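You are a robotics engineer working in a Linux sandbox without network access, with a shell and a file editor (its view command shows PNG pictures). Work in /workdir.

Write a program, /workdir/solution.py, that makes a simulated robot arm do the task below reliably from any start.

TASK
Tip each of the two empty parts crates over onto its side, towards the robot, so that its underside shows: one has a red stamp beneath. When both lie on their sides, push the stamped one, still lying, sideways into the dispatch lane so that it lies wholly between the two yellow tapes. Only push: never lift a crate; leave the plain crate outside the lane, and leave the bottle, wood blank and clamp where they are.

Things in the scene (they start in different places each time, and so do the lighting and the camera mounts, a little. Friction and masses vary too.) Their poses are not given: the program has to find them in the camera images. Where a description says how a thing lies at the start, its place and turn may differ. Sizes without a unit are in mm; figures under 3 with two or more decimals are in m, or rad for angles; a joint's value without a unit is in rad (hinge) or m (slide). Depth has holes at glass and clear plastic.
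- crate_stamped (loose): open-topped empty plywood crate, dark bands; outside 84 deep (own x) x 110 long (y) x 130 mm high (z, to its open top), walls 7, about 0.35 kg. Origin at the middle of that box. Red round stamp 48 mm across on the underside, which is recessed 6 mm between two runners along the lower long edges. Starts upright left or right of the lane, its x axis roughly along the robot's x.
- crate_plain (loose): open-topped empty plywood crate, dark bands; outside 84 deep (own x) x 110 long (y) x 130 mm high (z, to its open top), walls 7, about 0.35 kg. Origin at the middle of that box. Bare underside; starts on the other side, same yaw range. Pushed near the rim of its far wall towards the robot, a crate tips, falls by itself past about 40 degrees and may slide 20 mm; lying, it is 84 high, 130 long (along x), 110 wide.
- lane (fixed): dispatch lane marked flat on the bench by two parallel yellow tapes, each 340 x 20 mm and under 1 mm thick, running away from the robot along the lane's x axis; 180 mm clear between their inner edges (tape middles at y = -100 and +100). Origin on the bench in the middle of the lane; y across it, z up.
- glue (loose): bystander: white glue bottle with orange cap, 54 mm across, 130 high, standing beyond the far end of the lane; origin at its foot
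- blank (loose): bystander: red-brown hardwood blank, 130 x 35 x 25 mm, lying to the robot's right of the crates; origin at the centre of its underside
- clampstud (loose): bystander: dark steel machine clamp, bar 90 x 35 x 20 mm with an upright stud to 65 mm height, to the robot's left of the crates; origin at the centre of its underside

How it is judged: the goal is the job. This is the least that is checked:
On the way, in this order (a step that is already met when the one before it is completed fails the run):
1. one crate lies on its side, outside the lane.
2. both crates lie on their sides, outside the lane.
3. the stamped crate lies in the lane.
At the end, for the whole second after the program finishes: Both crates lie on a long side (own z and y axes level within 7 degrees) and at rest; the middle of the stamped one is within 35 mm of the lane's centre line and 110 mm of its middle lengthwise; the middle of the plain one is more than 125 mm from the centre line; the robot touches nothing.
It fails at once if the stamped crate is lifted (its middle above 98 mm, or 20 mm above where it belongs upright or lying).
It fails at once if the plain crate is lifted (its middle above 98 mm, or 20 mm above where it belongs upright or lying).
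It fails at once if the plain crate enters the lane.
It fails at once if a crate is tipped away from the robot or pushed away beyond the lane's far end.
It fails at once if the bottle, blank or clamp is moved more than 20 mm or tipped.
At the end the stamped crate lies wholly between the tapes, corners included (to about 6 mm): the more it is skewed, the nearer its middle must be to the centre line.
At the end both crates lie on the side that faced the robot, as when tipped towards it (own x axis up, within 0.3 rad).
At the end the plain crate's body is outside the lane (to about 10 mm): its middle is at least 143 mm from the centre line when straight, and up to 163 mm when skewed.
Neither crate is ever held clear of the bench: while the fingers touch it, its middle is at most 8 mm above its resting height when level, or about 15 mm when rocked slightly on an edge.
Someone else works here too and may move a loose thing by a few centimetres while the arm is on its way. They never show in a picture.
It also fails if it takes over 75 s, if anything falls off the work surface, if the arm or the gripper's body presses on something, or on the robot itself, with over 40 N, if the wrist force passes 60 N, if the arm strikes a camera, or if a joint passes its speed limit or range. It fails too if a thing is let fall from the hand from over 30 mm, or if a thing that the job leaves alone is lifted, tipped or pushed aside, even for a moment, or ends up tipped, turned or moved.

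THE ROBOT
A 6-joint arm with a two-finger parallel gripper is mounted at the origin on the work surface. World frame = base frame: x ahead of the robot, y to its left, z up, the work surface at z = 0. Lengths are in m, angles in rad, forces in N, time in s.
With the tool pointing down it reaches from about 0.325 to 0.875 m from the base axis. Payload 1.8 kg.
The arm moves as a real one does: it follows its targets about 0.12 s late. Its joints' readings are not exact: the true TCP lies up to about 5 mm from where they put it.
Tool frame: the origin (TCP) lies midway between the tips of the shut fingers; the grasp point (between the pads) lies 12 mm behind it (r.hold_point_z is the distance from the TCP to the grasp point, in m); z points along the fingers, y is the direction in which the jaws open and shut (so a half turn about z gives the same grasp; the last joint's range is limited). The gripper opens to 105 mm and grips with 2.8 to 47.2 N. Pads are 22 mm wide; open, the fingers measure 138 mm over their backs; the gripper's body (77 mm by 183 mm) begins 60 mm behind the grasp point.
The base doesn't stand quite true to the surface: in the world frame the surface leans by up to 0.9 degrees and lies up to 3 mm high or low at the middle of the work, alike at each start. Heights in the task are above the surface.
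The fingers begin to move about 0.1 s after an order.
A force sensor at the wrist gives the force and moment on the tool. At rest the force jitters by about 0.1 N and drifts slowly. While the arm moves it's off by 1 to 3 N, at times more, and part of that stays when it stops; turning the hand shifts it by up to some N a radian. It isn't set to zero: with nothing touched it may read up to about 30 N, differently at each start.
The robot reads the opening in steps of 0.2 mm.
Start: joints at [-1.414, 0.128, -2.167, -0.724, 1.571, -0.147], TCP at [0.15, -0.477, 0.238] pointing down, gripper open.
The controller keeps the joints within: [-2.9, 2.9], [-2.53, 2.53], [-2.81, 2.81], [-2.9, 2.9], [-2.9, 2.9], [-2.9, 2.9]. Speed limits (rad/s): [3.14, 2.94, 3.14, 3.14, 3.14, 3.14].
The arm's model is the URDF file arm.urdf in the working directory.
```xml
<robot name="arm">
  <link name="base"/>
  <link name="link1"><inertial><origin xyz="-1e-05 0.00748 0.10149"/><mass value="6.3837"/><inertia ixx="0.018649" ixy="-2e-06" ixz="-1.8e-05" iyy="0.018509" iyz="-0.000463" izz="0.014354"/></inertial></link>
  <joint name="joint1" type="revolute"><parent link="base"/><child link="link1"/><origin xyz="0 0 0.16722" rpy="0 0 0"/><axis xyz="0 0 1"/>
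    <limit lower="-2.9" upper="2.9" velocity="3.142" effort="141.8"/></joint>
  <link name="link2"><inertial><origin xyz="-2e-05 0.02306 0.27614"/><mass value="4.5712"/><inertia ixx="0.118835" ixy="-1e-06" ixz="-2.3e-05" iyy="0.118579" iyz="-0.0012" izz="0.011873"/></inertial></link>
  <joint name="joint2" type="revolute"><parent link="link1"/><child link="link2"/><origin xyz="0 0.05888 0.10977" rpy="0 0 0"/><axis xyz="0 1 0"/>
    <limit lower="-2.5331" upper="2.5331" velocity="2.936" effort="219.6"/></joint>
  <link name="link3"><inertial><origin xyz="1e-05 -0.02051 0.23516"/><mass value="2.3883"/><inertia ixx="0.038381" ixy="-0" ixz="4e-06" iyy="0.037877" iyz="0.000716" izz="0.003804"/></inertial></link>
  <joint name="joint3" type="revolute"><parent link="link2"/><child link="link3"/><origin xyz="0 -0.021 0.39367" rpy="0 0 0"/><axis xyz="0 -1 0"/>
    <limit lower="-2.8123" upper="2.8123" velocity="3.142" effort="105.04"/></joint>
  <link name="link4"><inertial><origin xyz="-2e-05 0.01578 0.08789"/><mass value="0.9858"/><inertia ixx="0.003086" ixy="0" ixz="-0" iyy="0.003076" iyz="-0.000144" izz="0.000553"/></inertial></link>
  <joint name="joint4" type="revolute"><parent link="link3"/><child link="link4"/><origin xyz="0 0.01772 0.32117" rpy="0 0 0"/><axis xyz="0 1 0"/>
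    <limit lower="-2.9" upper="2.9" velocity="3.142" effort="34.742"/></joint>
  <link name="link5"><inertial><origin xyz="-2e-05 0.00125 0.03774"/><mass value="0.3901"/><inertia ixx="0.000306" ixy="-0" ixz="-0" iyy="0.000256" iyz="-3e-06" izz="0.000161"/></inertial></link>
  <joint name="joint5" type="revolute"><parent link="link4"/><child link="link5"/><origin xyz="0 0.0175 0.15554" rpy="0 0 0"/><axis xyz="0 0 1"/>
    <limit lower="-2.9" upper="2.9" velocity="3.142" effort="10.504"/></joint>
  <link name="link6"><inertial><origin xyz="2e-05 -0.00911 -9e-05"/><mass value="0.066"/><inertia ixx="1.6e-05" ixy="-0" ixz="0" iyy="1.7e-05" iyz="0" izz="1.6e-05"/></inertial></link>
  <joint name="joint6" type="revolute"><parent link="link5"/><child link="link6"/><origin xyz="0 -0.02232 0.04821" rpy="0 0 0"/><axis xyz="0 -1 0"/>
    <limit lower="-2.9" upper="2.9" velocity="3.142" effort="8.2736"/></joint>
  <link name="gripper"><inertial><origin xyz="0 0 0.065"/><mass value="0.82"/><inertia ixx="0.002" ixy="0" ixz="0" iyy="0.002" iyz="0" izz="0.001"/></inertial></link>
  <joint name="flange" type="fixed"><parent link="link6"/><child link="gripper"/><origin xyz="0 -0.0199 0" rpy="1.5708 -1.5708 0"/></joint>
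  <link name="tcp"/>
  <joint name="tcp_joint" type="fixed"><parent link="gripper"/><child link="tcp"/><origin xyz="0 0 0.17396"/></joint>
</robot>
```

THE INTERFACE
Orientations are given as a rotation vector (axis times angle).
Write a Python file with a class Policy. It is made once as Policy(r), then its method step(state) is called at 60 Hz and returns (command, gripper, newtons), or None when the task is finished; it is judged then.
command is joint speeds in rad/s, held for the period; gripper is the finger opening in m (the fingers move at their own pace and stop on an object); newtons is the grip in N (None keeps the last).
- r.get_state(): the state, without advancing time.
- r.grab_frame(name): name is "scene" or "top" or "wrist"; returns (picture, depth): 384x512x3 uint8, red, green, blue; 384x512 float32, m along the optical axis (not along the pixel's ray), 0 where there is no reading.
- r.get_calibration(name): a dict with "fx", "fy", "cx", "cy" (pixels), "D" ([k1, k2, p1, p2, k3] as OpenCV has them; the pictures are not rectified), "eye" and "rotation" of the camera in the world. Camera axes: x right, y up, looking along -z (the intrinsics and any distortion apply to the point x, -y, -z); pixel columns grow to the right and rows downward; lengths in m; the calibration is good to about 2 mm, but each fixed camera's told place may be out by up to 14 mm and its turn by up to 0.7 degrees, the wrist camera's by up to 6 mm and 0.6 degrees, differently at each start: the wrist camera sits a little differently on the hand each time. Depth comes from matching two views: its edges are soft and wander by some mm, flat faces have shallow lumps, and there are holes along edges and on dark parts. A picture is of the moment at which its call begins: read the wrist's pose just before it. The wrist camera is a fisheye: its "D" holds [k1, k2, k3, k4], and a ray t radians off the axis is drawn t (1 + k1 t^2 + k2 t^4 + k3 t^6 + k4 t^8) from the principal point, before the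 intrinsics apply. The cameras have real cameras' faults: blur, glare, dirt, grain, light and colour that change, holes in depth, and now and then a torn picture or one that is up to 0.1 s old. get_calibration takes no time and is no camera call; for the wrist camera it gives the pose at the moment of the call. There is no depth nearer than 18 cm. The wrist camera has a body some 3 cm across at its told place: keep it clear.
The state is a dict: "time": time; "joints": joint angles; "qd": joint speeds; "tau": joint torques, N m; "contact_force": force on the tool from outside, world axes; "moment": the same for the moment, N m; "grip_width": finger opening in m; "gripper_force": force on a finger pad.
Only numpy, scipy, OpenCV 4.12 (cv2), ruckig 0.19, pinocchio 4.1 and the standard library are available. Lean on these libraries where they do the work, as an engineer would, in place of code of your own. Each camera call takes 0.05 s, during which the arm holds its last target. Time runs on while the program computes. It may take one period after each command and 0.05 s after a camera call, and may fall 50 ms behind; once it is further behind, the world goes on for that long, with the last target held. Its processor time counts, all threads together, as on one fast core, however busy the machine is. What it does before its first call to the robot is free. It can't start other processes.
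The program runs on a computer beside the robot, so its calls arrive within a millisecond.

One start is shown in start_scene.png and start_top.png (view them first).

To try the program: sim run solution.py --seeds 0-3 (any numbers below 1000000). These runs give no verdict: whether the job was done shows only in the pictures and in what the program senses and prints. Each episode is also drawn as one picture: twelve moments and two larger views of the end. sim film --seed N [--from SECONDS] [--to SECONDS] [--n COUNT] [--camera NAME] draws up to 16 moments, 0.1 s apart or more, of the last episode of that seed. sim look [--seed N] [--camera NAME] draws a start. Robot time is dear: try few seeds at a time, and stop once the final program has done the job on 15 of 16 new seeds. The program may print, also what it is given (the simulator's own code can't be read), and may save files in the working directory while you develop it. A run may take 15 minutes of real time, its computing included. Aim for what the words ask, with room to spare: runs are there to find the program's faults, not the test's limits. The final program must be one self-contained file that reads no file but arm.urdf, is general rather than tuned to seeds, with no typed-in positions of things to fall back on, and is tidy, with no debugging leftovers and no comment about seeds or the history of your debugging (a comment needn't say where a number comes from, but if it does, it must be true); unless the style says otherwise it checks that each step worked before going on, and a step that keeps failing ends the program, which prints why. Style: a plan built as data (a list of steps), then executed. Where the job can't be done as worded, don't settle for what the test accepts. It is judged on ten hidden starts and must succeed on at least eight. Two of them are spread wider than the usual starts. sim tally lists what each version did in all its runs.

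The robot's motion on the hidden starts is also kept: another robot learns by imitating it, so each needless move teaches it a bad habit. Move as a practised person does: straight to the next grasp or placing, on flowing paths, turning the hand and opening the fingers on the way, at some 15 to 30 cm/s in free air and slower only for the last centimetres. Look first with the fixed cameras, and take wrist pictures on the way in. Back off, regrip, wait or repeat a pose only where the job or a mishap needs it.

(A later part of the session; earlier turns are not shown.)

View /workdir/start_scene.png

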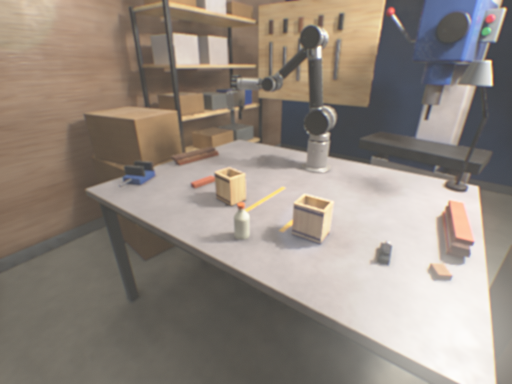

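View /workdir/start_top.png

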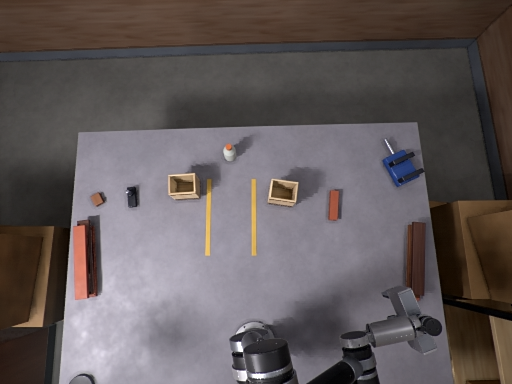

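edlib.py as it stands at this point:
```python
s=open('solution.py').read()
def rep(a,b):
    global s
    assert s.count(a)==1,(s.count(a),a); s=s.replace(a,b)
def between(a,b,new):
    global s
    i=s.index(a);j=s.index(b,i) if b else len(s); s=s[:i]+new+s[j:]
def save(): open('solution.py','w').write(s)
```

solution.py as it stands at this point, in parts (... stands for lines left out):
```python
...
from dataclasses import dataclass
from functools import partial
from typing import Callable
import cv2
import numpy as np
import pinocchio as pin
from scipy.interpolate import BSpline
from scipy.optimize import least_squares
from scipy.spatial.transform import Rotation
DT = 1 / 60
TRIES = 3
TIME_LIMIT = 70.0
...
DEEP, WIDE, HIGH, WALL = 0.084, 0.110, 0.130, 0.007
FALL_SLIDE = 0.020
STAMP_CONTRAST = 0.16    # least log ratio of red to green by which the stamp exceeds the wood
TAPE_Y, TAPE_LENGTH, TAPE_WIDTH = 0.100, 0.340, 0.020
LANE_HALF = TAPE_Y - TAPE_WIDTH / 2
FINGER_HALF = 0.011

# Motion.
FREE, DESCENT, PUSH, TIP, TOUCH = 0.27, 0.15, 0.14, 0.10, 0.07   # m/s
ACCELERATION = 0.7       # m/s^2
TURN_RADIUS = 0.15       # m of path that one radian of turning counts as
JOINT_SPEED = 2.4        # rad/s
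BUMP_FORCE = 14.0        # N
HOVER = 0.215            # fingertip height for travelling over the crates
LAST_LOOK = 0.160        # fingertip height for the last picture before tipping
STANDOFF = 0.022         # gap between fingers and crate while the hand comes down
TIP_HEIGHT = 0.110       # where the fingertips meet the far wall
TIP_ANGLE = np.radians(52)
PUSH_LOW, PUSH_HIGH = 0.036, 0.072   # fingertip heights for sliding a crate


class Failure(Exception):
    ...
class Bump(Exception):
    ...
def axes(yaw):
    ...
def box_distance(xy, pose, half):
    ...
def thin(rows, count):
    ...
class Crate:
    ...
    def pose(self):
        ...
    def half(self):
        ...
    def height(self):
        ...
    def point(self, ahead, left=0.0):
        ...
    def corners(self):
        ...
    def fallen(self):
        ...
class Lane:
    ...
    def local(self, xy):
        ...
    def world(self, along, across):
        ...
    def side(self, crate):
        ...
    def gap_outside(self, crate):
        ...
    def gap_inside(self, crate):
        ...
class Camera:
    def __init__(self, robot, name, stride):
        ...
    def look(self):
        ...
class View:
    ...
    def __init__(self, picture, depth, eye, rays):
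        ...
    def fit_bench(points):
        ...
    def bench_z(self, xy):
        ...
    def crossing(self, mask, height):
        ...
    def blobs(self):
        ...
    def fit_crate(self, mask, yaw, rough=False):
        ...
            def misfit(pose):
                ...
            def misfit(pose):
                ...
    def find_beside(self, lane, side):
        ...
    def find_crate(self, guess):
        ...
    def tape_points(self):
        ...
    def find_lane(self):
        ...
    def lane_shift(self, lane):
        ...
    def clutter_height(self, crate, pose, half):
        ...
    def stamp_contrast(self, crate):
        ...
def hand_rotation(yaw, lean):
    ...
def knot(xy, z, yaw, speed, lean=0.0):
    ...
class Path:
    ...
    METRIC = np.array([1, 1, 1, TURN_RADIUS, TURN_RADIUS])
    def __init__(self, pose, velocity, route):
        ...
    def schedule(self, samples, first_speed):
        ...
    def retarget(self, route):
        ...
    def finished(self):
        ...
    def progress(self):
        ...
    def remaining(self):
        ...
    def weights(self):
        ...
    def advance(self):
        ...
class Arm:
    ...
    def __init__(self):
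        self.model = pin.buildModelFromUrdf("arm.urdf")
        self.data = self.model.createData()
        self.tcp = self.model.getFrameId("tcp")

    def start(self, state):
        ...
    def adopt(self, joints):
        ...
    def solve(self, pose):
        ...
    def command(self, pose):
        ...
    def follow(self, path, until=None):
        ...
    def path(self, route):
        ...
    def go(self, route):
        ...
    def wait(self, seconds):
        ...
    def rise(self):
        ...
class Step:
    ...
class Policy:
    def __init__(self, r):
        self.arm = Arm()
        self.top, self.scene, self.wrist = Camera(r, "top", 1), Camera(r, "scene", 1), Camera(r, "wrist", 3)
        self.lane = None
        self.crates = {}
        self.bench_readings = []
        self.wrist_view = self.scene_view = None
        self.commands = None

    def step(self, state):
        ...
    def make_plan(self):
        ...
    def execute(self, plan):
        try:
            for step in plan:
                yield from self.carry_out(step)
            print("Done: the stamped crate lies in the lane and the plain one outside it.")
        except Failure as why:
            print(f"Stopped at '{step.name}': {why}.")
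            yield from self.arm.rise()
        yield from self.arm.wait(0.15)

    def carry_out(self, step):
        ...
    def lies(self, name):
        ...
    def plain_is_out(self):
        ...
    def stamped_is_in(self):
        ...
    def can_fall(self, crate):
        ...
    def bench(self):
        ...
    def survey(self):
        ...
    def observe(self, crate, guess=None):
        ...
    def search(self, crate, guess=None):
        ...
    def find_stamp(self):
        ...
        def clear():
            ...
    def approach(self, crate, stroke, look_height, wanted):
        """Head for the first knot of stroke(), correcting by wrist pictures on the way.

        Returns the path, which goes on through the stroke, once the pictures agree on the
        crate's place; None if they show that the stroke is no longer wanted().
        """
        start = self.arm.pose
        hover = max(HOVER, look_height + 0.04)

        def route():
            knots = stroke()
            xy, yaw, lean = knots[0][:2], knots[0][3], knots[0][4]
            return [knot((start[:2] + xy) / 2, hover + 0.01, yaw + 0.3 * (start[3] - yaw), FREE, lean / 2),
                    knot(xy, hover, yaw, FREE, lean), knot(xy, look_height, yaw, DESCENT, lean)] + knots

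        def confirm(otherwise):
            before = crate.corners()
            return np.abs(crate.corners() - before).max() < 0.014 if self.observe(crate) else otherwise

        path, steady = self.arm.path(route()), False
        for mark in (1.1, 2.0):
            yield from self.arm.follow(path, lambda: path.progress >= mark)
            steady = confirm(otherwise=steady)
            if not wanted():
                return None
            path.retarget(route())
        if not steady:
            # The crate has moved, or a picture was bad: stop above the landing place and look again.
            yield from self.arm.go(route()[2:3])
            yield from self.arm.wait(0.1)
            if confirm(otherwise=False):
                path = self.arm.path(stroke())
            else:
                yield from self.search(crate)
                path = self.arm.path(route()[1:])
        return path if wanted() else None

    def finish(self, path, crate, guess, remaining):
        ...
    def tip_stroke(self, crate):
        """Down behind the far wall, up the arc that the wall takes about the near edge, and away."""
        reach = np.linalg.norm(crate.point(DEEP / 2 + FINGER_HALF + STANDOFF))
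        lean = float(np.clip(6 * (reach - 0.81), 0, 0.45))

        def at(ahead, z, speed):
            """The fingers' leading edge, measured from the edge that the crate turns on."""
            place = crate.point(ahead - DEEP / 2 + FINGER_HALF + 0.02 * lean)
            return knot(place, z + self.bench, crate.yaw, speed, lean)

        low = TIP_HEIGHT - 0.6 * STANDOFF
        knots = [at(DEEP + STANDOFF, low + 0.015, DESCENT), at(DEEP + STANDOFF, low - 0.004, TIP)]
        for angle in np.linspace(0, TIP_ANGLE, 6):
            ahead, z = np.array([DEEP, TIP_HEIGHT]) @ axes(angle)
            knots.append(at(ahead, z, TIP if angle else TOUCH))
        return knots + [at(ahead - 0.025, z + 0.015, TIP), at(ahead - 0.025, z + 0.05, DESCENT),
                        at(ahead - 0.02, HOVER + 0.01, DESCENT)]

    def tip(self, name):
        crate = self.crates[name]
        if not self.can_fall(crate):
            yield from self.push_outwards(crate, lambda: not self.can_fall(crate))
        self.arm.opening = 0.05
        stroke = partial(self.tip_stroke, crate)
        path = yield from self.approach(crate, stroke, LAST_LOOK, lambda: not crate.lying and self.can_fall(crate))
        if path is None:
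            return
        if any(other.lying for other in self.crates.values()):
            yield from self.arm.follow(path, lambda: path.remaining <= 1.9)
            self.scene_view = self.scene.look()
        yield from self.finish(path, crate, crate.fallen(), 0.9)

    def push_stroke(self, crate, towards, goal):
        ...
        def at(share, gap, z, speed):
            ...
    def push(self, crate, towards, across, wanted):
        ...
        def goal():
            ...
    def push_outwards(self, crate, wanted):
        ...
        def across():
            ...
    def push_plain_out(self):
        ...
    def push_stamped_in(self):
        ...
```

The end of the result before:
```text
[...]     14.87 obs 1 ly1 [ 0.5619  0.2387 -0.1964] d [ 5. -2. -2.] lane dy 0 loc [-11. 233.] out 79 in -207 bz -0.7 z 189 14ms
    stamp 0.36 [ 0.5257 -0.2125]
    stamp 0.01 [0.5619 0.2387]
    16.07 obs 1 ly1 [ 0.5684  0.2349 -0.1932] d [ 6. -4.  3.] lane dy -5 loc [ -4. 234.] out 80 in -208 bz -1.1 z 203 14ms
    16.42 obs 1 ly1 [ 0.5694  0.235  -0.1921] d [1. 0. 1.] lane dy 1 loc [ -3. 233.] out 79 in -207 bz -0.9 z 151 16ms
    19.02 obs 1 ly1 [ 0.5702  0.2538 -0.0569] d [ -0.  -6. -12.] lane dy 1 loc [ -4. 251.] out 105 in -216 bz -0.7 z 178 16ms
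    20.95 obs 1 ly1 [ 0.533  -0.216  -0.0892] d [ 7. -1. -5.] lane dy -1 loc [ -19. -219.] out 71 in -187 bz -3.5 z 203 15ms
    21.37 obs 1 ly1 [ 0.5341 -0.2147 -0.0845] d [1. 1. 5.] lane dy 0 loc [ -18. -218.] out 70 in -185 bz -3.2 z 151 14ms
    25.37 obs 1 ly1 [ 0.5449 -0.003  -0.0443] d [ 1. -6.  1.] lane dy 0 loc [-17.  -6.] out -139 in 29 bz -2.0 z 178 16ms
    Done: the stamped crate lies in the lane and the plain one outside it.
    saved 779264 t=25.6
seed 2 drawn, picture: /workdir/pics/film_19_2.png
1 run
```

```bash
cd /workdir; sim film --seed 2 --from 3.6 --to 5.2 --n 6 --camera wrist
cat > inj_c.py <<'E'
# nearer: fingers made to land on the rim once; farther: crate appears 45 mm nearer between the two looks
_Q=Policy
class Policy(_Q):
    n=0
    def survey(s):
        yield from _Q.survey(s)
        s.crates['farther'].xy+= [0.045,0.0]
    def observe(s,crate,guess=None):
        ok=_Q.observe(s,crate,guess); s.n+=1
        if s.n<=2: crate.xy=crate.xy+[-0.034,0]
        if crate is s.crates['farther'] and not hasattr(s,'f'): s.f=1; crate.xy=crate.xy+[0.04,0.02]
        return ok
E
cat solution.py dbg_tail.py inj_c.py > dev_c.py; sim run dev_c.py --seeds 7 | sed 's/np.float64//g;s/array//g'
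cat > reach.py <<'E'
import numpy as np,solution as S
p=S.Policy.__new__(S.Policy);p.bench_readings=[]
for x,y,yaw in [(.70,.25,0),(.72,.3,.2),(.74,.3,-.3),(.70,.42,-.3),(.72,.44,0),(.78,-.25,.3),(.45,-.15,0),(.42,.1,0)]:
    a=S.Arm();a.start(dict(joints=np.array([-1.414,.128,-2.167,-.724,1.571,-.147]),grip_width=.1,contact_force=np.zeros(3)))
    k=p.tip_stroke(S.Crate(np.array([x,y]),yaw,False));xy,yw,l=k[0][:2],k[0][3],k[0][4];st=a.pose
    path=a.path([S.knot((st[:2]+xy)/2,.225,yw+.3*(st[3]-yw),.27,l/2),S.knot(xy,.215,yw,.27,l),S.knot(xy,.16,yw,.15,l)]+k)
    m=0;sf=0;e=9
    while not path.finished:
        c=a.command(path.advance());m=max(m,abs(c[0]).max());sf=max(sf,a.shortfall);e=min(e,abs(a.target[2]))
    print(x,y,yaw,'r %.3f lean %.2f qd %.2f short %.4f elbow %.2f'%(np.hypot(*xy),l,m,sf,e))
E
python3 reach.py
```

```text
picture: /workdir/pics/part_0_2.png
seed 7: ran (24.02 s)
  peaks (forces smoothed over 0.04 s; joint_speed as a share of its limit): {'wrist_N': 49.75, 'joint_speed': 0.44}
  printed:
    Lane(xy=([0.5058, 0.0643]), yaw=(-0.020439843316704787)) {'nearer': Crate(xy=([ 0.6192, -0.1486]), yaw=(0.11262462208007426), lying=np.False_), 'farther': Crate(xy=([0.651 , 0.2843]), yaw=(-0.09565708677315803), lying=np.False_)}
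    2.62 obs 1 ly0 [ 0.6169 -0.1515  0.0951] d [ -2.  -3. -18.] lane dy 1 loc [ 116. -215.] out 65 in -184 bz -0.3 z 202 10ms
    3.07 obs 1 ly0 [ 0.6177 -0.1527  0.1015] d [35. -1.  6.] lane dy -2 loc [ 116. -214.] out 65 in -184 bz 0.2 z 159 12ms
    The hand bumped into something during: tip the nearer crate.
    Trying again: tip the nearer crate.
    4.58 obs 1 ly0 [ 0.6172 -0.1522  0.1001] d [33.  0. -1.] lane dy -1 loc [ 116. -213.] out 64 in -183 bz -0.0 z 202 11ms
    4.87 obs 1 ly0 [ 0.6179 -0.1531  0.0996] d [ 1. -1. -0.] lane dy 1 loc [ 116. -215.] out 65 in -184 bz 0.2 z 158 14ms
    7.52 obs 1 ly1 [ 0.507  -0.1607  0.0923] d [ 6.  4. -7.] lane dy 0 loc [   6. -225.] out 73 in -197 bz -0.4 z 189 14ms
    9.43 obs 1 ly0 [ 0.6099  0.2845 -0.1304] d [-41.   1. -35.] lane dy 6 loc [100. 216.] out 67 in -186 bz 2.9 z 203 15ms
    9.82 obs 0 ly0 [ 0.6499  0.3045 -0.1304] d [0. 0. 0.] lane dy 0 loc [139. 237.] out 88 in -207 bz 0.0 z 159 19ms
    10.50 obs 0 ly0 [ 0.6499  0.3045 -0.1304] d [0. 0. 0.] lane dy 0 loc [139. 237.] out 88 in -207 bz 0.0 z 160 16ms
    12.15 obs 1 ly0 [ 0.6085  0.2844 -0.115 ] d [-41. -20.  15.] lane dy -8 loc [ 98. 224.] out 75 in -193 bz 2.2 z 245 14ms
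    15.58 obs 1 ly1 [ 0.4987  0.2974 -0.1147] d [ 6. -0.  0.] lane dy 2 loc [-12. 233.] out 82 in -204 bz 2.2 z 190 20ms
    stamp 0.47 [ 0.5071 -0.1603]
    stamp 0.01 [0.4987 0.2974]
    17.95 obs 1 ly1 [ 0.5077 -0.1632  0.1056] d [ 1. -3. 13.] lane dy -3 loc [   7. -225.] out 72 in -197 bz -0.8 z 203 22ms
    18.38 obs 1 ly1 [ 0.5089 -0.1625  0.0973] d [ 1.  1. -8.] lane dy 0 loc [   8. -224.] out 72 in -196 bz -0.9 z 151 13ms
    22.42 obs 1 ly1 [ 0.5129  0.0589 -0.0172] d [-1. -2.  3.] lane dy -1 loc [ 7. -2.] out -144 in 33 bz 0.3 z 181 16ms
    Done: the stamped crate lies in the lane and the plain one outside it.
    saved 05c5fe t=22.6
seed 7 drawn, picture: /workdir/pics/film_20_7.png
1 run
0.7 0.25 0 r 0.815 lean 0.03 qd 0.82 short 0.0000 elbow 1.10
0.72 0.3 0.2 r 0.859 lean 0.26 qd 0.81 short 0.0000 elbow 1.13
0.74 0.3 -0.3 r 0.863 lean 0.29 qd 0.83 short 0.0000 elbow 1.08
0.7 0.42 -0.3 r 0.873 lean 0.35 qd 0.88 short 0.0000 elbow 1.03
0.72 0.44 0 r 0.917 lean 0.45 qd 0.98 short 0.0000 elbow 0.88
0.78 -0.25 0.3 r 0.889 lean 0.43 qd 0.80 short 0.0000 elbow 1.05
0.45 -0.15 0 r 0.546 lean 0.00 qd 0.79 short 0.0000 elbow 2.12
0.42 0.1 0 r 0.505 lean 0.00 qd 0.95 short 0.0000 elbow 2.17
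```

View /workdir/pics/part_0_2.png

```bash
cd /workdir; python3 an.py 05c5fe
```

View /workdir/w.png

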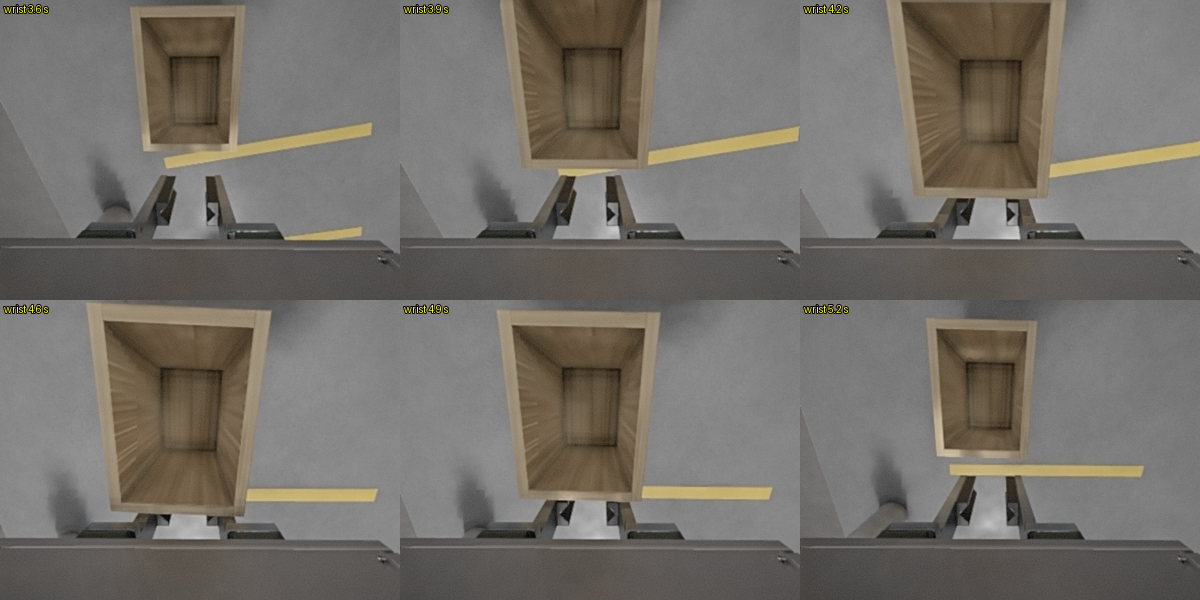

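```text
end err [-0.00101823  0.00175836  0.0001506 ]
```

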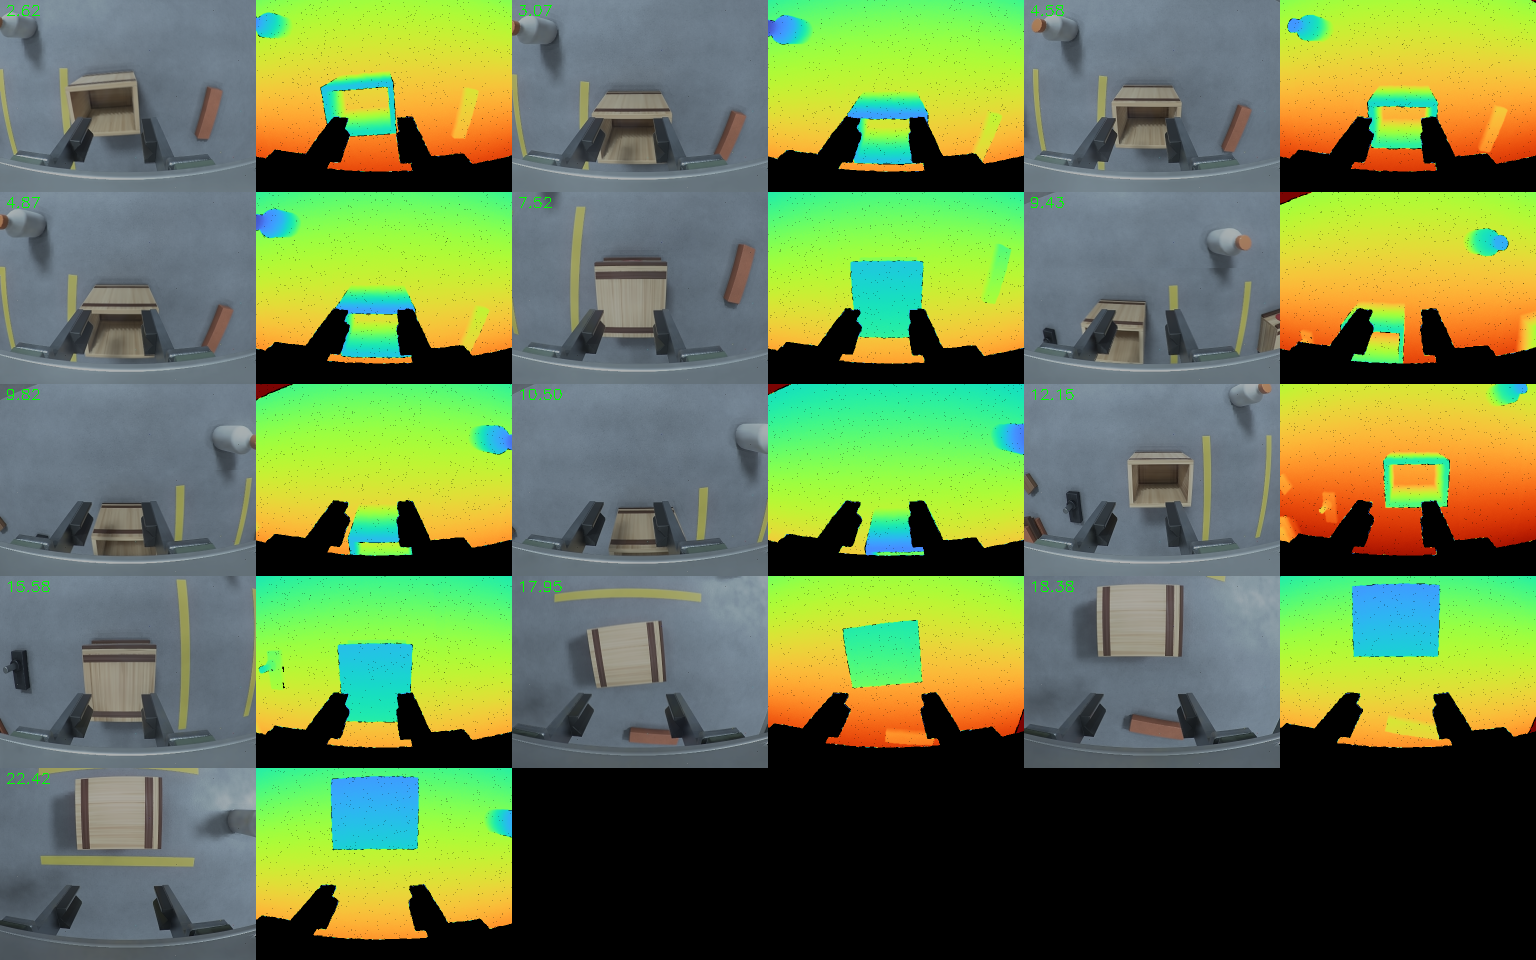

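```bash
cd /workdir; cat > ed.py <<'E'
from edlib import *
rep('''        def confirm(otherwise):
            before = crate.corners()
            return np.abs(crate.corners() - before).max() < 0.014 if self.observe(crate) else otherwise

        path, steady = self.arm.path(route()), False
''','''        def confirmed():
            before = crate.corners()
            return self.observe(crate) and np.abs(crate.corners() - before).max() < 0.014

        path = self.arm.path(route())
''')
rep("steady = confirm(otherwise=steady)","steady = confirmed()")
rep("if confirm(otherwise=False):","if confirmed():")
rep("np.clip(6 * (reach - 0.81), 0, 0.45))","np.clip(5 * (reach - UPRIGHT_REACH), 0, 0.45))")
rep("low + 0.015, DESCENT)","low + 0.015, TIP)")
rep("BUMP_FORCE = 14.0        # N\n","BUMP_FORCE = 14.0        # N\nUPRIGHT_REACH = 0.835    # farther out the fingers lean outwards, to keep the elbow bent\n")
rep('''            print("Done: the stamped crate lies in the lane and the plain one outside it.")
''','''            inside, outside = self.lane.gap_inside(self.crates["stamped"]), self.lane.gap_outside(self.crates["plain"])
            print(f"Done: the stamped crate lies {1000 * inside:.0f} mm inside the tapes, "
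                  f"the plain one {1000 * outside:.0f} mm outside the lane.")
''')
rep('''        if any(other.lying for other in self.crates.values()):
''','''        if any(other.lying for other in self.crates.values()):
            # Both undersides show as the hand starts to lift from the second crate.
''')
rep('''        for mark in (1.1, 2.0):
''','''        for mark in (1.1, 2.0):    # as the descent begins, and at look_height
''')
rep('''        self.commands = None

''','''        self.commands = None

''')
rep('''        self.crates = {}
''','''        self.crates = {}    # by role: "nearer" and "farther", later also "stamped" and "plain"
''')
rep('''        self.tcp = self.model.getFrameId("tcp")
''','''        self.tcp = self.model.getFrameId("tcp")
''')
save()
E
python3 ed.py; python3 reach.py; sed -n '1,50p;275,700p' solution.py
```

```text
0.7 0.25 0 r 0.814 lean 0.00 qd 0.84 short 0.0000 elbow 1.07
0.72 0.3 0.2 r 0.856 lean 0.09 qd 0.91 short 0.0000 elbow 0.96
0.74 0.3 -0.3 r 0.860 lean 0.11 qd 0.92 short 0.0000 elbow 0.93
0.7 0.42 -0.3 r 0.871 lean 0.17 qd 0.96 short 0.0000 elbow 0.90
0.72 0.44 0 r 0.915 lean 0.37 qd 1.01 short 0.0000 elbow 0.84
0.78 -0.25 0.3 r 0.886 lean 0.23 qd 0.88 short 0.0000 elbow 0.91
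0.45 -0.15 0 r 0.546 lean 0.00 qd 0.79 short 0.0000 elbow 2.12
0.42 0.1 0 r 0.505 lean 0.00 qd 0.95 short 0.0000 elbow 2.17
"""Tip two crates towards the robot, then push the stamped one into the dispatch lane.

The fixed cameras give the layout and show the stamp; wrist pictures taken on the way in
correct each route. The job is a list of steps (Policy.make_plan), each an action with a check.

A hand pose is (x, y, z, yaw, lean): the TCP, the heading of the tool's x axis (the side
the wrist camera is on), and how far the fingers lean that way from straight down.
"""
from dataclasses import dataclass
from functools import partial
from typing import Callable

import cv2
import numpy as np
import pinocchio as pin
from scipy.interpolate import BSpline
from scipy.optimize import least_squares
from scipy.spatial.transform import Rotation

DT = 1 / 60
TRIES = 3
TIME_LIMIT = 70.0

# Things, in m.
DEEP, WIDE, HIGH, WALL = 0.084, 0.110, 0.130, 0.007
FALL_SLIDE = 0.020
STAMP_CONTRAST = 0.16    # least log ratio of red to green by which the stamp exceeds the wood
TAPE_Y, TAPE_LENGTH, TAPE_WIDTH = 0.100, 0.340, 0.020
LANE_HALF = TAPE_Y - TAPE_WIDTH / 2
FINGER_HALF = 0.011

# Motion.
FREE, DESCENT, PUSH, TIP, TOUCH = 0.27, 0.15, 0.14, 0.10, 0.07   # m/s
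ACCELERATION = 0.7       # m/s^2
TURN_RADIUS = 0.15       # m of path that one radian of turning counts as
JOINT_SPEED = 2.4        # rad/s
BUMP_FORCE = 14.0        # N
UPRIGHT_REACH = 0.835    # farther out the fingers lean outwards, to keep the elbow bent
HOVER = 0.215            # fingertip height for travelling over the crates
LAST_LOOK = 0.160        # fingertip height for the last picture before tipping
STANDOFF = 0.022         # gap between fingers and crate while the hand comes down
TIP_HEIGHT = 0.110       # where the fingertips meet the far wall
TIP_ANGLE = np.radians(52)
PUSH_LOW, PUSH_HIGH = 0.036, 0.072   # fingertip heights for sliding a crate


class Failure(Exception):
    """The job cannot go on."""


        return Lane(lane.world(middle, offset + slope * middle), lane.yaw + np.arctan(slope))

    def lane_shift(self, lane):
        """How far to the left of the given lane the tapes appear, or None if they do not show."""
        along, across = lane.local(self.tape_points()).T
        off = across - np.sign(across) * TAPE_Y
        near = (np.abs(off) < 0.05) & (np.abs(along) < TAPE_LENGTH / 2)
        if near.sum() < 60:
            return None
        low, middle, high = np.percentile(off[near], [15, 50, 85])
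        return middle if 0.5 * TAPE_WIDTH < high - low < 1.2 * TAPE_WIDTH else None

    def clutter_height(self, crate, pose, half):
        """How high the things other than the crate stand within a rectangle."""
        raised = self.valid & (self.height > 0.015)
        xy = self.xy[raised]
        within = (box_distance(xy, pose, half) < 0) & (box_distance(xy, crate.pose, crate.half) > 0.025)
        return np.percentile(self.height[raised][within], 98) if within.sum() > 20 else 0.0

    def stamp_contrast(self, crate):
        """How much redder than the wood the reddest part of a lying crate's underside is.

        Only the strip between the runners counts, since they are reddish too.
        """
        strip = 0.019
        ahead, left = axes(crate.yaw)
        middle = crate.point(HIGH / 2)
        solid = self.valid & (np.abs(self.height - DEEP / 2) < strip)
        local = (self.xy[solid] - middle) @ axes(crate.yaw).T
        local = local[(np.abs(local) < 0.035).all(axis=1)]
        if len(local) < 15:
            return 0.0
        middle = middle + np.median(local[:, 0]) * ahead
        depth = (self.eye[:2] - middle) @ ahead / np.maximum(-self.rays[..., :2] @ ahead, 1e-3)
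        across = (self.eye[:2] - middle) @ left + depth * (self.rays[..., :2] @ left)
        up = self.eye[2] + depth * self.rays[..., 2] - self.bench_z(middle)
        in_front = ((self.depth > 0) & (self.depth < depth - 0.07)).astype(np.uint8)
        hidden = cv2.dilate(in_front, np.ones((5, 5), np.uint8)) > 0
        face = (np.abs(across) < WIDE / 2) & (np.abs(up - DEEP / 2) < strip)
        face &= ~hidden & (self.depth < depth + 0.04)
        if face.sum() < 30:
            return 0.0
        red, green, _ = (self.colour[face] + 5).T
        wood, reddest = np.percentile(np.log(red / green), [30, 87])
        return reddest - wood


# ---------------------------------------------------------------- motion

def hand_rotation(yaw, lean):
    return pin.rpy.rpyToMatrix(np.pi, -lean, yaw)


def knot(xy, z, yaw, speed, lean=0.0):
    """A control point of a route: a hand pose and the speed near it."""
    return np.array([xy[0], xy[1], z, yaw, lean, speed])


class Path:
    """A timed B-spline along control points, which may be moved while it is followed."""
    METRIC = np.array([1, 1, 1, TURN_RADIUS, TURN_RADIUS])

    def __init__(self, pose, velocity, route):
        speed = np.linalg.norm(velocity * self.METRIC)
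        lead = [pose, pose + 0.2 * velocity] if speed > 0.01 else [pose]
        self.lead = np.c_[lead, np.full(len(lead), FREE)]
        self.retarget(route)
        self.points = self.goal.copy()
        self.drift = np.zeros_like(self.points)
        count = len(self.points)
        degree = min(3, count - 1)
        knots = np.r_[np.zeros(degree), np.linspace(0, 1, count - degree + 1), np.ones(degree)]
        self.basis = BSpline(knots, np.eye(count), degree)
        self.u = np.linspace(0, 1, 30 * count)
        self.times = self.schedule(self.basis(self.u) @ self.points, speed)
        self.time = 0.0

    def schedule(self, samples, first_speed):
        """Times of the samples, within the route's speeds and the acceleration limit."""
        steps = np.diff(samples[:, :5] * self.METRIC, axis=0)
        length = np.linalg.norm(steps, axis=1) + 1e-9
        bend = np.linalg.norm(np.diff(steps / length[:, None], axis=0), axis=1) / length[1:]
        speed = np.r_[first_speed, np.minimum(samples[1:-1, 5], np.sqrt(ACCELERATION / (bend + 1e-6))), 0]
        gain = 2 * ACCELERATION * np.r_[0, np.cumsum(length)]
        square = np.minimum.accumulate(speed ** 2 - gain) + gain
        square = np.minimum.accumulate((square + gain)[::-1])[::-1] - gain
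        speed = np.sqrt(np.maximum(square, 1e-8))
        return np.r_[0, np.cumsum(2 * length / (speed[1:] + speed[:-1]))]

    def retarget(self, route):
        self.goal = np.vstack([self.lead, route])

    @property
    def finished(self):
        return self.time >= self.times[-1]

    @property
    def progress(self):
        """The index in the route, as a fraction, of the control point being passed."""
        return self.weights() @ np.arange(len(self.points)) - len(self.lead)

    @property
    def remaining(self):
        """How many control points, as a fraction, are still ahead."""
        return len(self.points) - len(self.lead) - 1 - self.progress

    def weights(self):
        return self.basis(np.interp(self.time, self.times, self.u))

    def advance(self):
        """The next pose. The control points glide to their goals, critically damped."""
        rate = 11.0
        self.drift += (rate ** 2 * (self.goal - self.points) - 2 * rate * self.drift) * DT
        self.points += self.drift * DT
        self.time += DT
        return (self.weights() @ self.points)[:5]


class Arm:
    """Turns hand poses into joint speeds, and watches the wrist force."""

    def __init__(self):
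        self.model = pin.buildModelFromUrdf("arm.urdf")
        self.data = self.model.createData()
        self.tcp = self.model.getFrameId("tcp")

    def start(self, state):
        self.state = state
        self.target = np.array(state["joints"])
        self.opening = state["grip_width"]
        self.shortfall = 0.0
        self.rest_force = np.array(state["contact_force"])
        self.adopt(self.target)

    def adopt(self, joints):
        """Take the pose at these joint angles as the place from which to move on."""
        pin.framesForwardKinematics(self.model, self.data, joints)
        hand = self.data.oMf[self.tcp]
        _, pitch, yaw = pin.rpy.matrixToRpy(hand.rotation)
        self.pose = np.r_[hand.translation, yaw, -pitch]
        self.velocity = np.zeros(5)

    def solve(self, pose):
        joints, rotation = self.target.copy(), hand_rotation(*pose[3:])
        for _ in range(3):
            jacobian = pin.computeFrameJacobian(self.model, self.data, joints, self.tcp, pin.LOCAL_WORLD_ALIGNED)
            pin.framesForwardKinematics(self.model, self.data, joints)
            hand = self.data.oMf[self.tcp]
            error = np.r_[pose[:3] - hand.translation, pin.log3(rotation @ hand.rotation.T)]
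            joints += jacobian.T @ np.linalg.solve(jacobian @ jacobian.T + 1e-4 * np.eye(6), error)
        self.shortfall = np.linalg.norm(error[:3])
        return np.clip(joints, self.model.lowerPositionLimit + 0.03, self.model.upperPositionLimit - 0.03)

    def command(self, pose):
        self.velocity, self.pose = (pose - self.pose) / DT, pose
        speeds = (self.solve(pose) - self.target) / DT
        speeds /= max(1.0, np.abs(speeds).max() / JOINT_SPEED)
        self.target += speeds * DT
        return speeds, self.opening, None

    def follow(self, path, until=None):
        """Yield the commands along a path, to its end or until until() is true."""
        while not path.finished:
            force = self.state["contact_force"] - self.rest_force
            self.rest_force += force * DT
            if np.linalg.norm(force) > BUMP_FORCE:
                self.adopt(np.array(self.state["joints"]))
                raise Bump
            if self.shortfall > 0.01:
                raise Failure("the hand cannot reach its route")
            if until and until():
                return
            yield self.command(path.advance())

    def path(self, route):
        return Path(self.pose, self.velocity, route)

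    def go(self, route):
        yield from self.follow(self.path(route))

    def wait(self, seconds):
        for _ in range(round(seconds / DT)):
            yield self.command(self.pose)

    def rise(self):
        """Straight up to travelling height."""
        x, y, z, yaw, lean = self.pose
        path = self.path([knot((x, y), max(z, HOVER), yaw, DESCENT, lean)])
        while not path.finished:
            yield self.command(path.advance())
        self.rest_force = np.array(self.state["contact_force"])


# ---------------------------------------------------------------- the job

@dataclass
class Step:
    name: str
    action: Callable    # a generator of commands
    done: Callable      # the check; the action runs only while it is false


class Policy:
    def __init__(self, r):
        self.arm = Arm()
        self.top, self.scene, self.wrist = Camera(r, "top", 1), Camera(r, "scene", 1), Camera(r, "wrist", 3)
        self.lane = None
        self.crates = {}    # by role: "nearer" and "farther", later also "stamped" and "plain"
        self.bench_readings = []
        self.wrist_view = self.scene_view = None
        self.commands = None

    def step(self, state):
        if self.commands is None:
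            self.arm.start(state)
            self.commands = self.execute(self.make_plan())
        self.arm.state = state
        if state["time"] > TIME_LIMIT:
            print("Stopped: out of time.")
            return None
        return next(self.commands, None)

    def make_plan(self):
        return [
            Step("find the lane and the crates", self.survey, lambda: bool(self.crates)),
            Step("tip the nearer crate", partial(self.tip, "nearer"), partial(self.lies, "nearer")),
            Step("tip the farther crate", partial(self.tip, "farther"), partial(self.lies, "farther")),
            Step("find the stamp", self.find_stamp, lambda: "stamped" in self.crates),
            Step("keep the plain crate out of the lane", self.push_plain_out, self.plain_is_out),
            Step("push the stamped crate into the lane", self.push_stamped_in, self.stamped_is_in),
        ]

    def execute(self, plan):
        try:
            for step in plan:
                yield from self.carry_out(step)
            inside, outside = self.lane.gap_inside(self.crates["stamped"]), self.lane.gap_outside(self.crates["plain"])
            print(f"Done: the stamped crate lies {1000 * inside:.0f} mm inside the tapes, "
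                  f"the plain one {1000 * outside:.0f} mm outside the lane.")
        except Failure as why:
            print(f"Stopped at '{step.name}': {why}.")
            yield from self.arm.rise()
        yield from self.arm.wait(0.15)

    def carry_out(self, step):
        for attempt in range(TRIES + 1):
            if step.done():
                return
            if attempt == TRIES:
                raise Failure(f"it did not work in {TRIES} tries")
            if attempt:
                print(f"Trying again: {step.name}.")
            try:
                yield from step.action()
            except Bump:
                print(f"The hand bumped into something during: {step.name}.")
                yield from self.arm.rise()

    # ---- checks

    def lies(self, name):
        return self.crates[name].lying

    def plain_is_out(self):
        return self.lane.gap_outside(self.crates["plain"]) > 0.003

    def stamped_is_in(self):
        crate = self.crates["stamped"]
        along = self.lane.local(crate.xy)[0]
        return crate.lying and self.lane.gap_inside(crate) > 0.010 and abs(along) < (TAPE_LENGTH - HIGH) / 2

    def can_fall(self, crate):
        return self.lane.gap_outside(crate.fallen()) > 0.005

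    # ---- looking

    @property
    def bench(self):
        """Height of the bench, as the wrist camera has lately seen it."""
        return float(np.clip(np.median(self.bench_readings[-5:]), -0.01, 0.01)) if self.bench_readings else 0.0

    def survey(self):
        """Read the layout from the top camera; the scene camera stands in for what that misses."""
        top = self.top.look()
        lane = top.find_lane() or self.scene.look().find_lane()
        if lane:
            found = [top.find_beside(lane, side) or self.scene.look().find_beside(lane, side) for side in (-1, 1)]
            if all(found):
                found.sort(key=lambda crate: np.linalg.norm(crate.xy - self.arm.pose[:2]))
                self.lane, self.crates = lane, dict(zip(("nearer", "farther"), found))
                return
        yield from self.arm.wait(0.2)

    def observe(self, crate, guess=None):
        """Update a crate and the lane from a wrist picture; False if the crate does not show."""
        view = self.wrist.look()
        seen = view.find_crate(guess or crate)
        if seen is None:
            return False
        shift = view.lane_shift(self.lane)
        if shift is not None:
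            # The crates were placed relative to the tapes, so they take the same correction.
            for thing in (self.lane, self.crates["nearer"], self.crates["farther"]):
                thing.xy = thing.xy + shift * axes(self.lane.yaw)[1]
        crate.xy, crate.yaw, crate.lying = seen.xy, seen.yaw, seen.lying
        self.bench_readings.append(view.bench_z(crate.xy))
        self.wrist_view = view
        return True

    def search(self, crate, guess=None):
        """Hold the wrist camera over a crate that it has missed."""
        place = guess or crate
        yield from self.arm.rise()
        yaw = self.arm.pose[3]
        yield from self.arm.go([knot(place.xy - 0.03 * axes(yaw)[0], HOVER + 0.03, yaw, FREE)])
        for _ in range(TRIES):
            yield from self.arm.wait(0.25)
            if self.observe(crate, guess):
                return
        raise Failure("the wrist camera cannot find the crate")

    def find_stamp(self):
        """Compare the undersides in the scene picture; if that leaves doubt, look from close by."""
        pair = self.crates["nearer"], self.crates["farther"]
        view, self.scene_view = self.scene_view or self.scene.look(), None
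        contrast = [view.stamp_contrast(crate) for crate in pair]

        def clear():
            return max(contrast) > max(STAMP_CONTRAST, 2 * min(contrast))

        for i in sorted((0, 1), key=lambda i: -contrast[i]):
            if clear():
                break
            place, yaw = pair[i].point(HIGH / 2 + 0.04), pair[i].yaw
            yield from self.arm.go([knot(self.arm.pose, HOVER, self.arm.pose[3], FREE),
                                    knot(place, HOVER, yaw, FREE), knot(place, LAST_LOOK, yaw, DESCENT)])
            yield from self.arm.wait(0.2)
            contrast[i] = self.wrist.look().stamp_contrast(pair[i])
        if clear():
            best = int(np.argmax(contrast))
            self.crates.update(stamped=pair[best], plain=pair[1 - best])

    # ---- moving

    def approach(self, crate, stroke, look_height, wanted):
        """Head for the first knot of stroke(), correcting by wrist pictures on the way.

        Returns the path, which goes on through the stroke, once the pictures agree on the
        crate's place; None if they show that the stroke is no longer wanted().
        """
        start = self.arm.pose
        hover = max(HOVER, look_height + 0.04)

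        def route():
            knots = stroke()
            xy, yaw, lean = knots[0][:2], knots[0][3], knots[0][4]
            return [knot((start[:2] + xy) / 2, hover + 0.01, yaw + 0.3 * (start[3] - yaw), FREE, lean / 2),
                    knot(xy, hover, yaw, FREE, lean), knot(xy, look_height, yaw, DESCENT, lean)] + knots

        def confirmed():
            before = crate.corners()
            return self.observe(crate) and np.abs(crate.corners() - before).max() < 0.014

        path = self.arm.path(route())
        for mark in (1.1, 2.0):    # as the descent begins, and at look_height
            yield from self.arm.follow(path, lambda: path.progress >= mark)
            steady = confirmed()
            if not wanted():
                return None
            path.retarget(route())
        if not steady:
            # The crate has moved, or a picture was bad: stop above the landing place and look again.
            yield from self.arm.go(route()[2:3])
            yield from self.arm.wait(0.1)
            if confirmed():
                path = self.arm.path(stroke())
            else:
                yield from self.search(crate)
                path = self.arm.path(route()[1:])
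        return path if wanted() else None

    def finish(self, path, crate, guess, remaining):
        """Run the stroke and see, while the hand lifts away, where it left the crate."""
        yield from self.arm.follow(path, lambda: path.remaining <= remaining)
        if not self.observe(crate, guess):
            yield from self.arm.follow(path)
            if not self.observe(crate, guess):
                yield from self.search(crate, guess)

    def tip_stroke(self, crate):
        """Down behind the far wall, up the arc that the wall takes about the near edge, and away."""
        reach = np.linalg.norm(crate.point(DEEP / 2 + FINGER_HALF + STANDOFF))
        lean = float(np.clip(5 * (reach - UPRIGHT_REACH), 0, 0.45))

        def at(ahead, z, speed):
            """The fingers' leading edge, measured from the edge that the crate turns on."""
            place = crate.point(ahead - DEEP / 2 + FINGER_HALF + 0.02 * lean)
            return knot(place, z + self.bench, crate.yaw, speed, lean)

        low = TIP_HEIGHT - 0.6 * STANDOFF
        knots = [at(DEEP + STANDOFF, low + 0.015, TIP), at(DEEP + STANDOFF, low - 0.004, TIP)]
        for angle in np.linspace(0, TIP_ANGLE, 6):
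            ahead, z = np.array([DEEP, TIP_HEIGHT]) @ axes(angle)
            knots.append(at(ahead, z, TIP if angle else TOUCH))
        return knots + [at(ahead - 0.025, z + 0.015, TIP), at(ahead - 0.025, z + 0.05, DESCENT),
                        at(ahead - 0.02, HOVER + 0.01, DESCENT)]

    def tip(self, name):
        crate = self.crates[name]
        if not self.can_fall(crate):
            yield from self.push_outwards(crate, lambda: not self.can_fall(crate))
        self.arm.opening = 0.05
        stroke = partial(self.tip_stroke, crate)
        path = yield from self.approach(crate, stroke, LAST_LOOK, lambda: not crate.lying and self.can_fall(crate))
        if path is None:
            return
        if any(other.lying for other in self.crates.values()):
            # Both undersides show as the hand starts to lift from the second crate.
            yield from self.arm.follow(path, lambda: path.remaining <= 1.9)
            self.scene_view = self.scene.look()
        yield from self.finish(path, crate, crate.fallen(), 0.9)

    def push_stroke(self, crate, towards, goal):
        """Down beside the crate, across to goal() with both fingers on its side, and away."""
        end = goal()
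```

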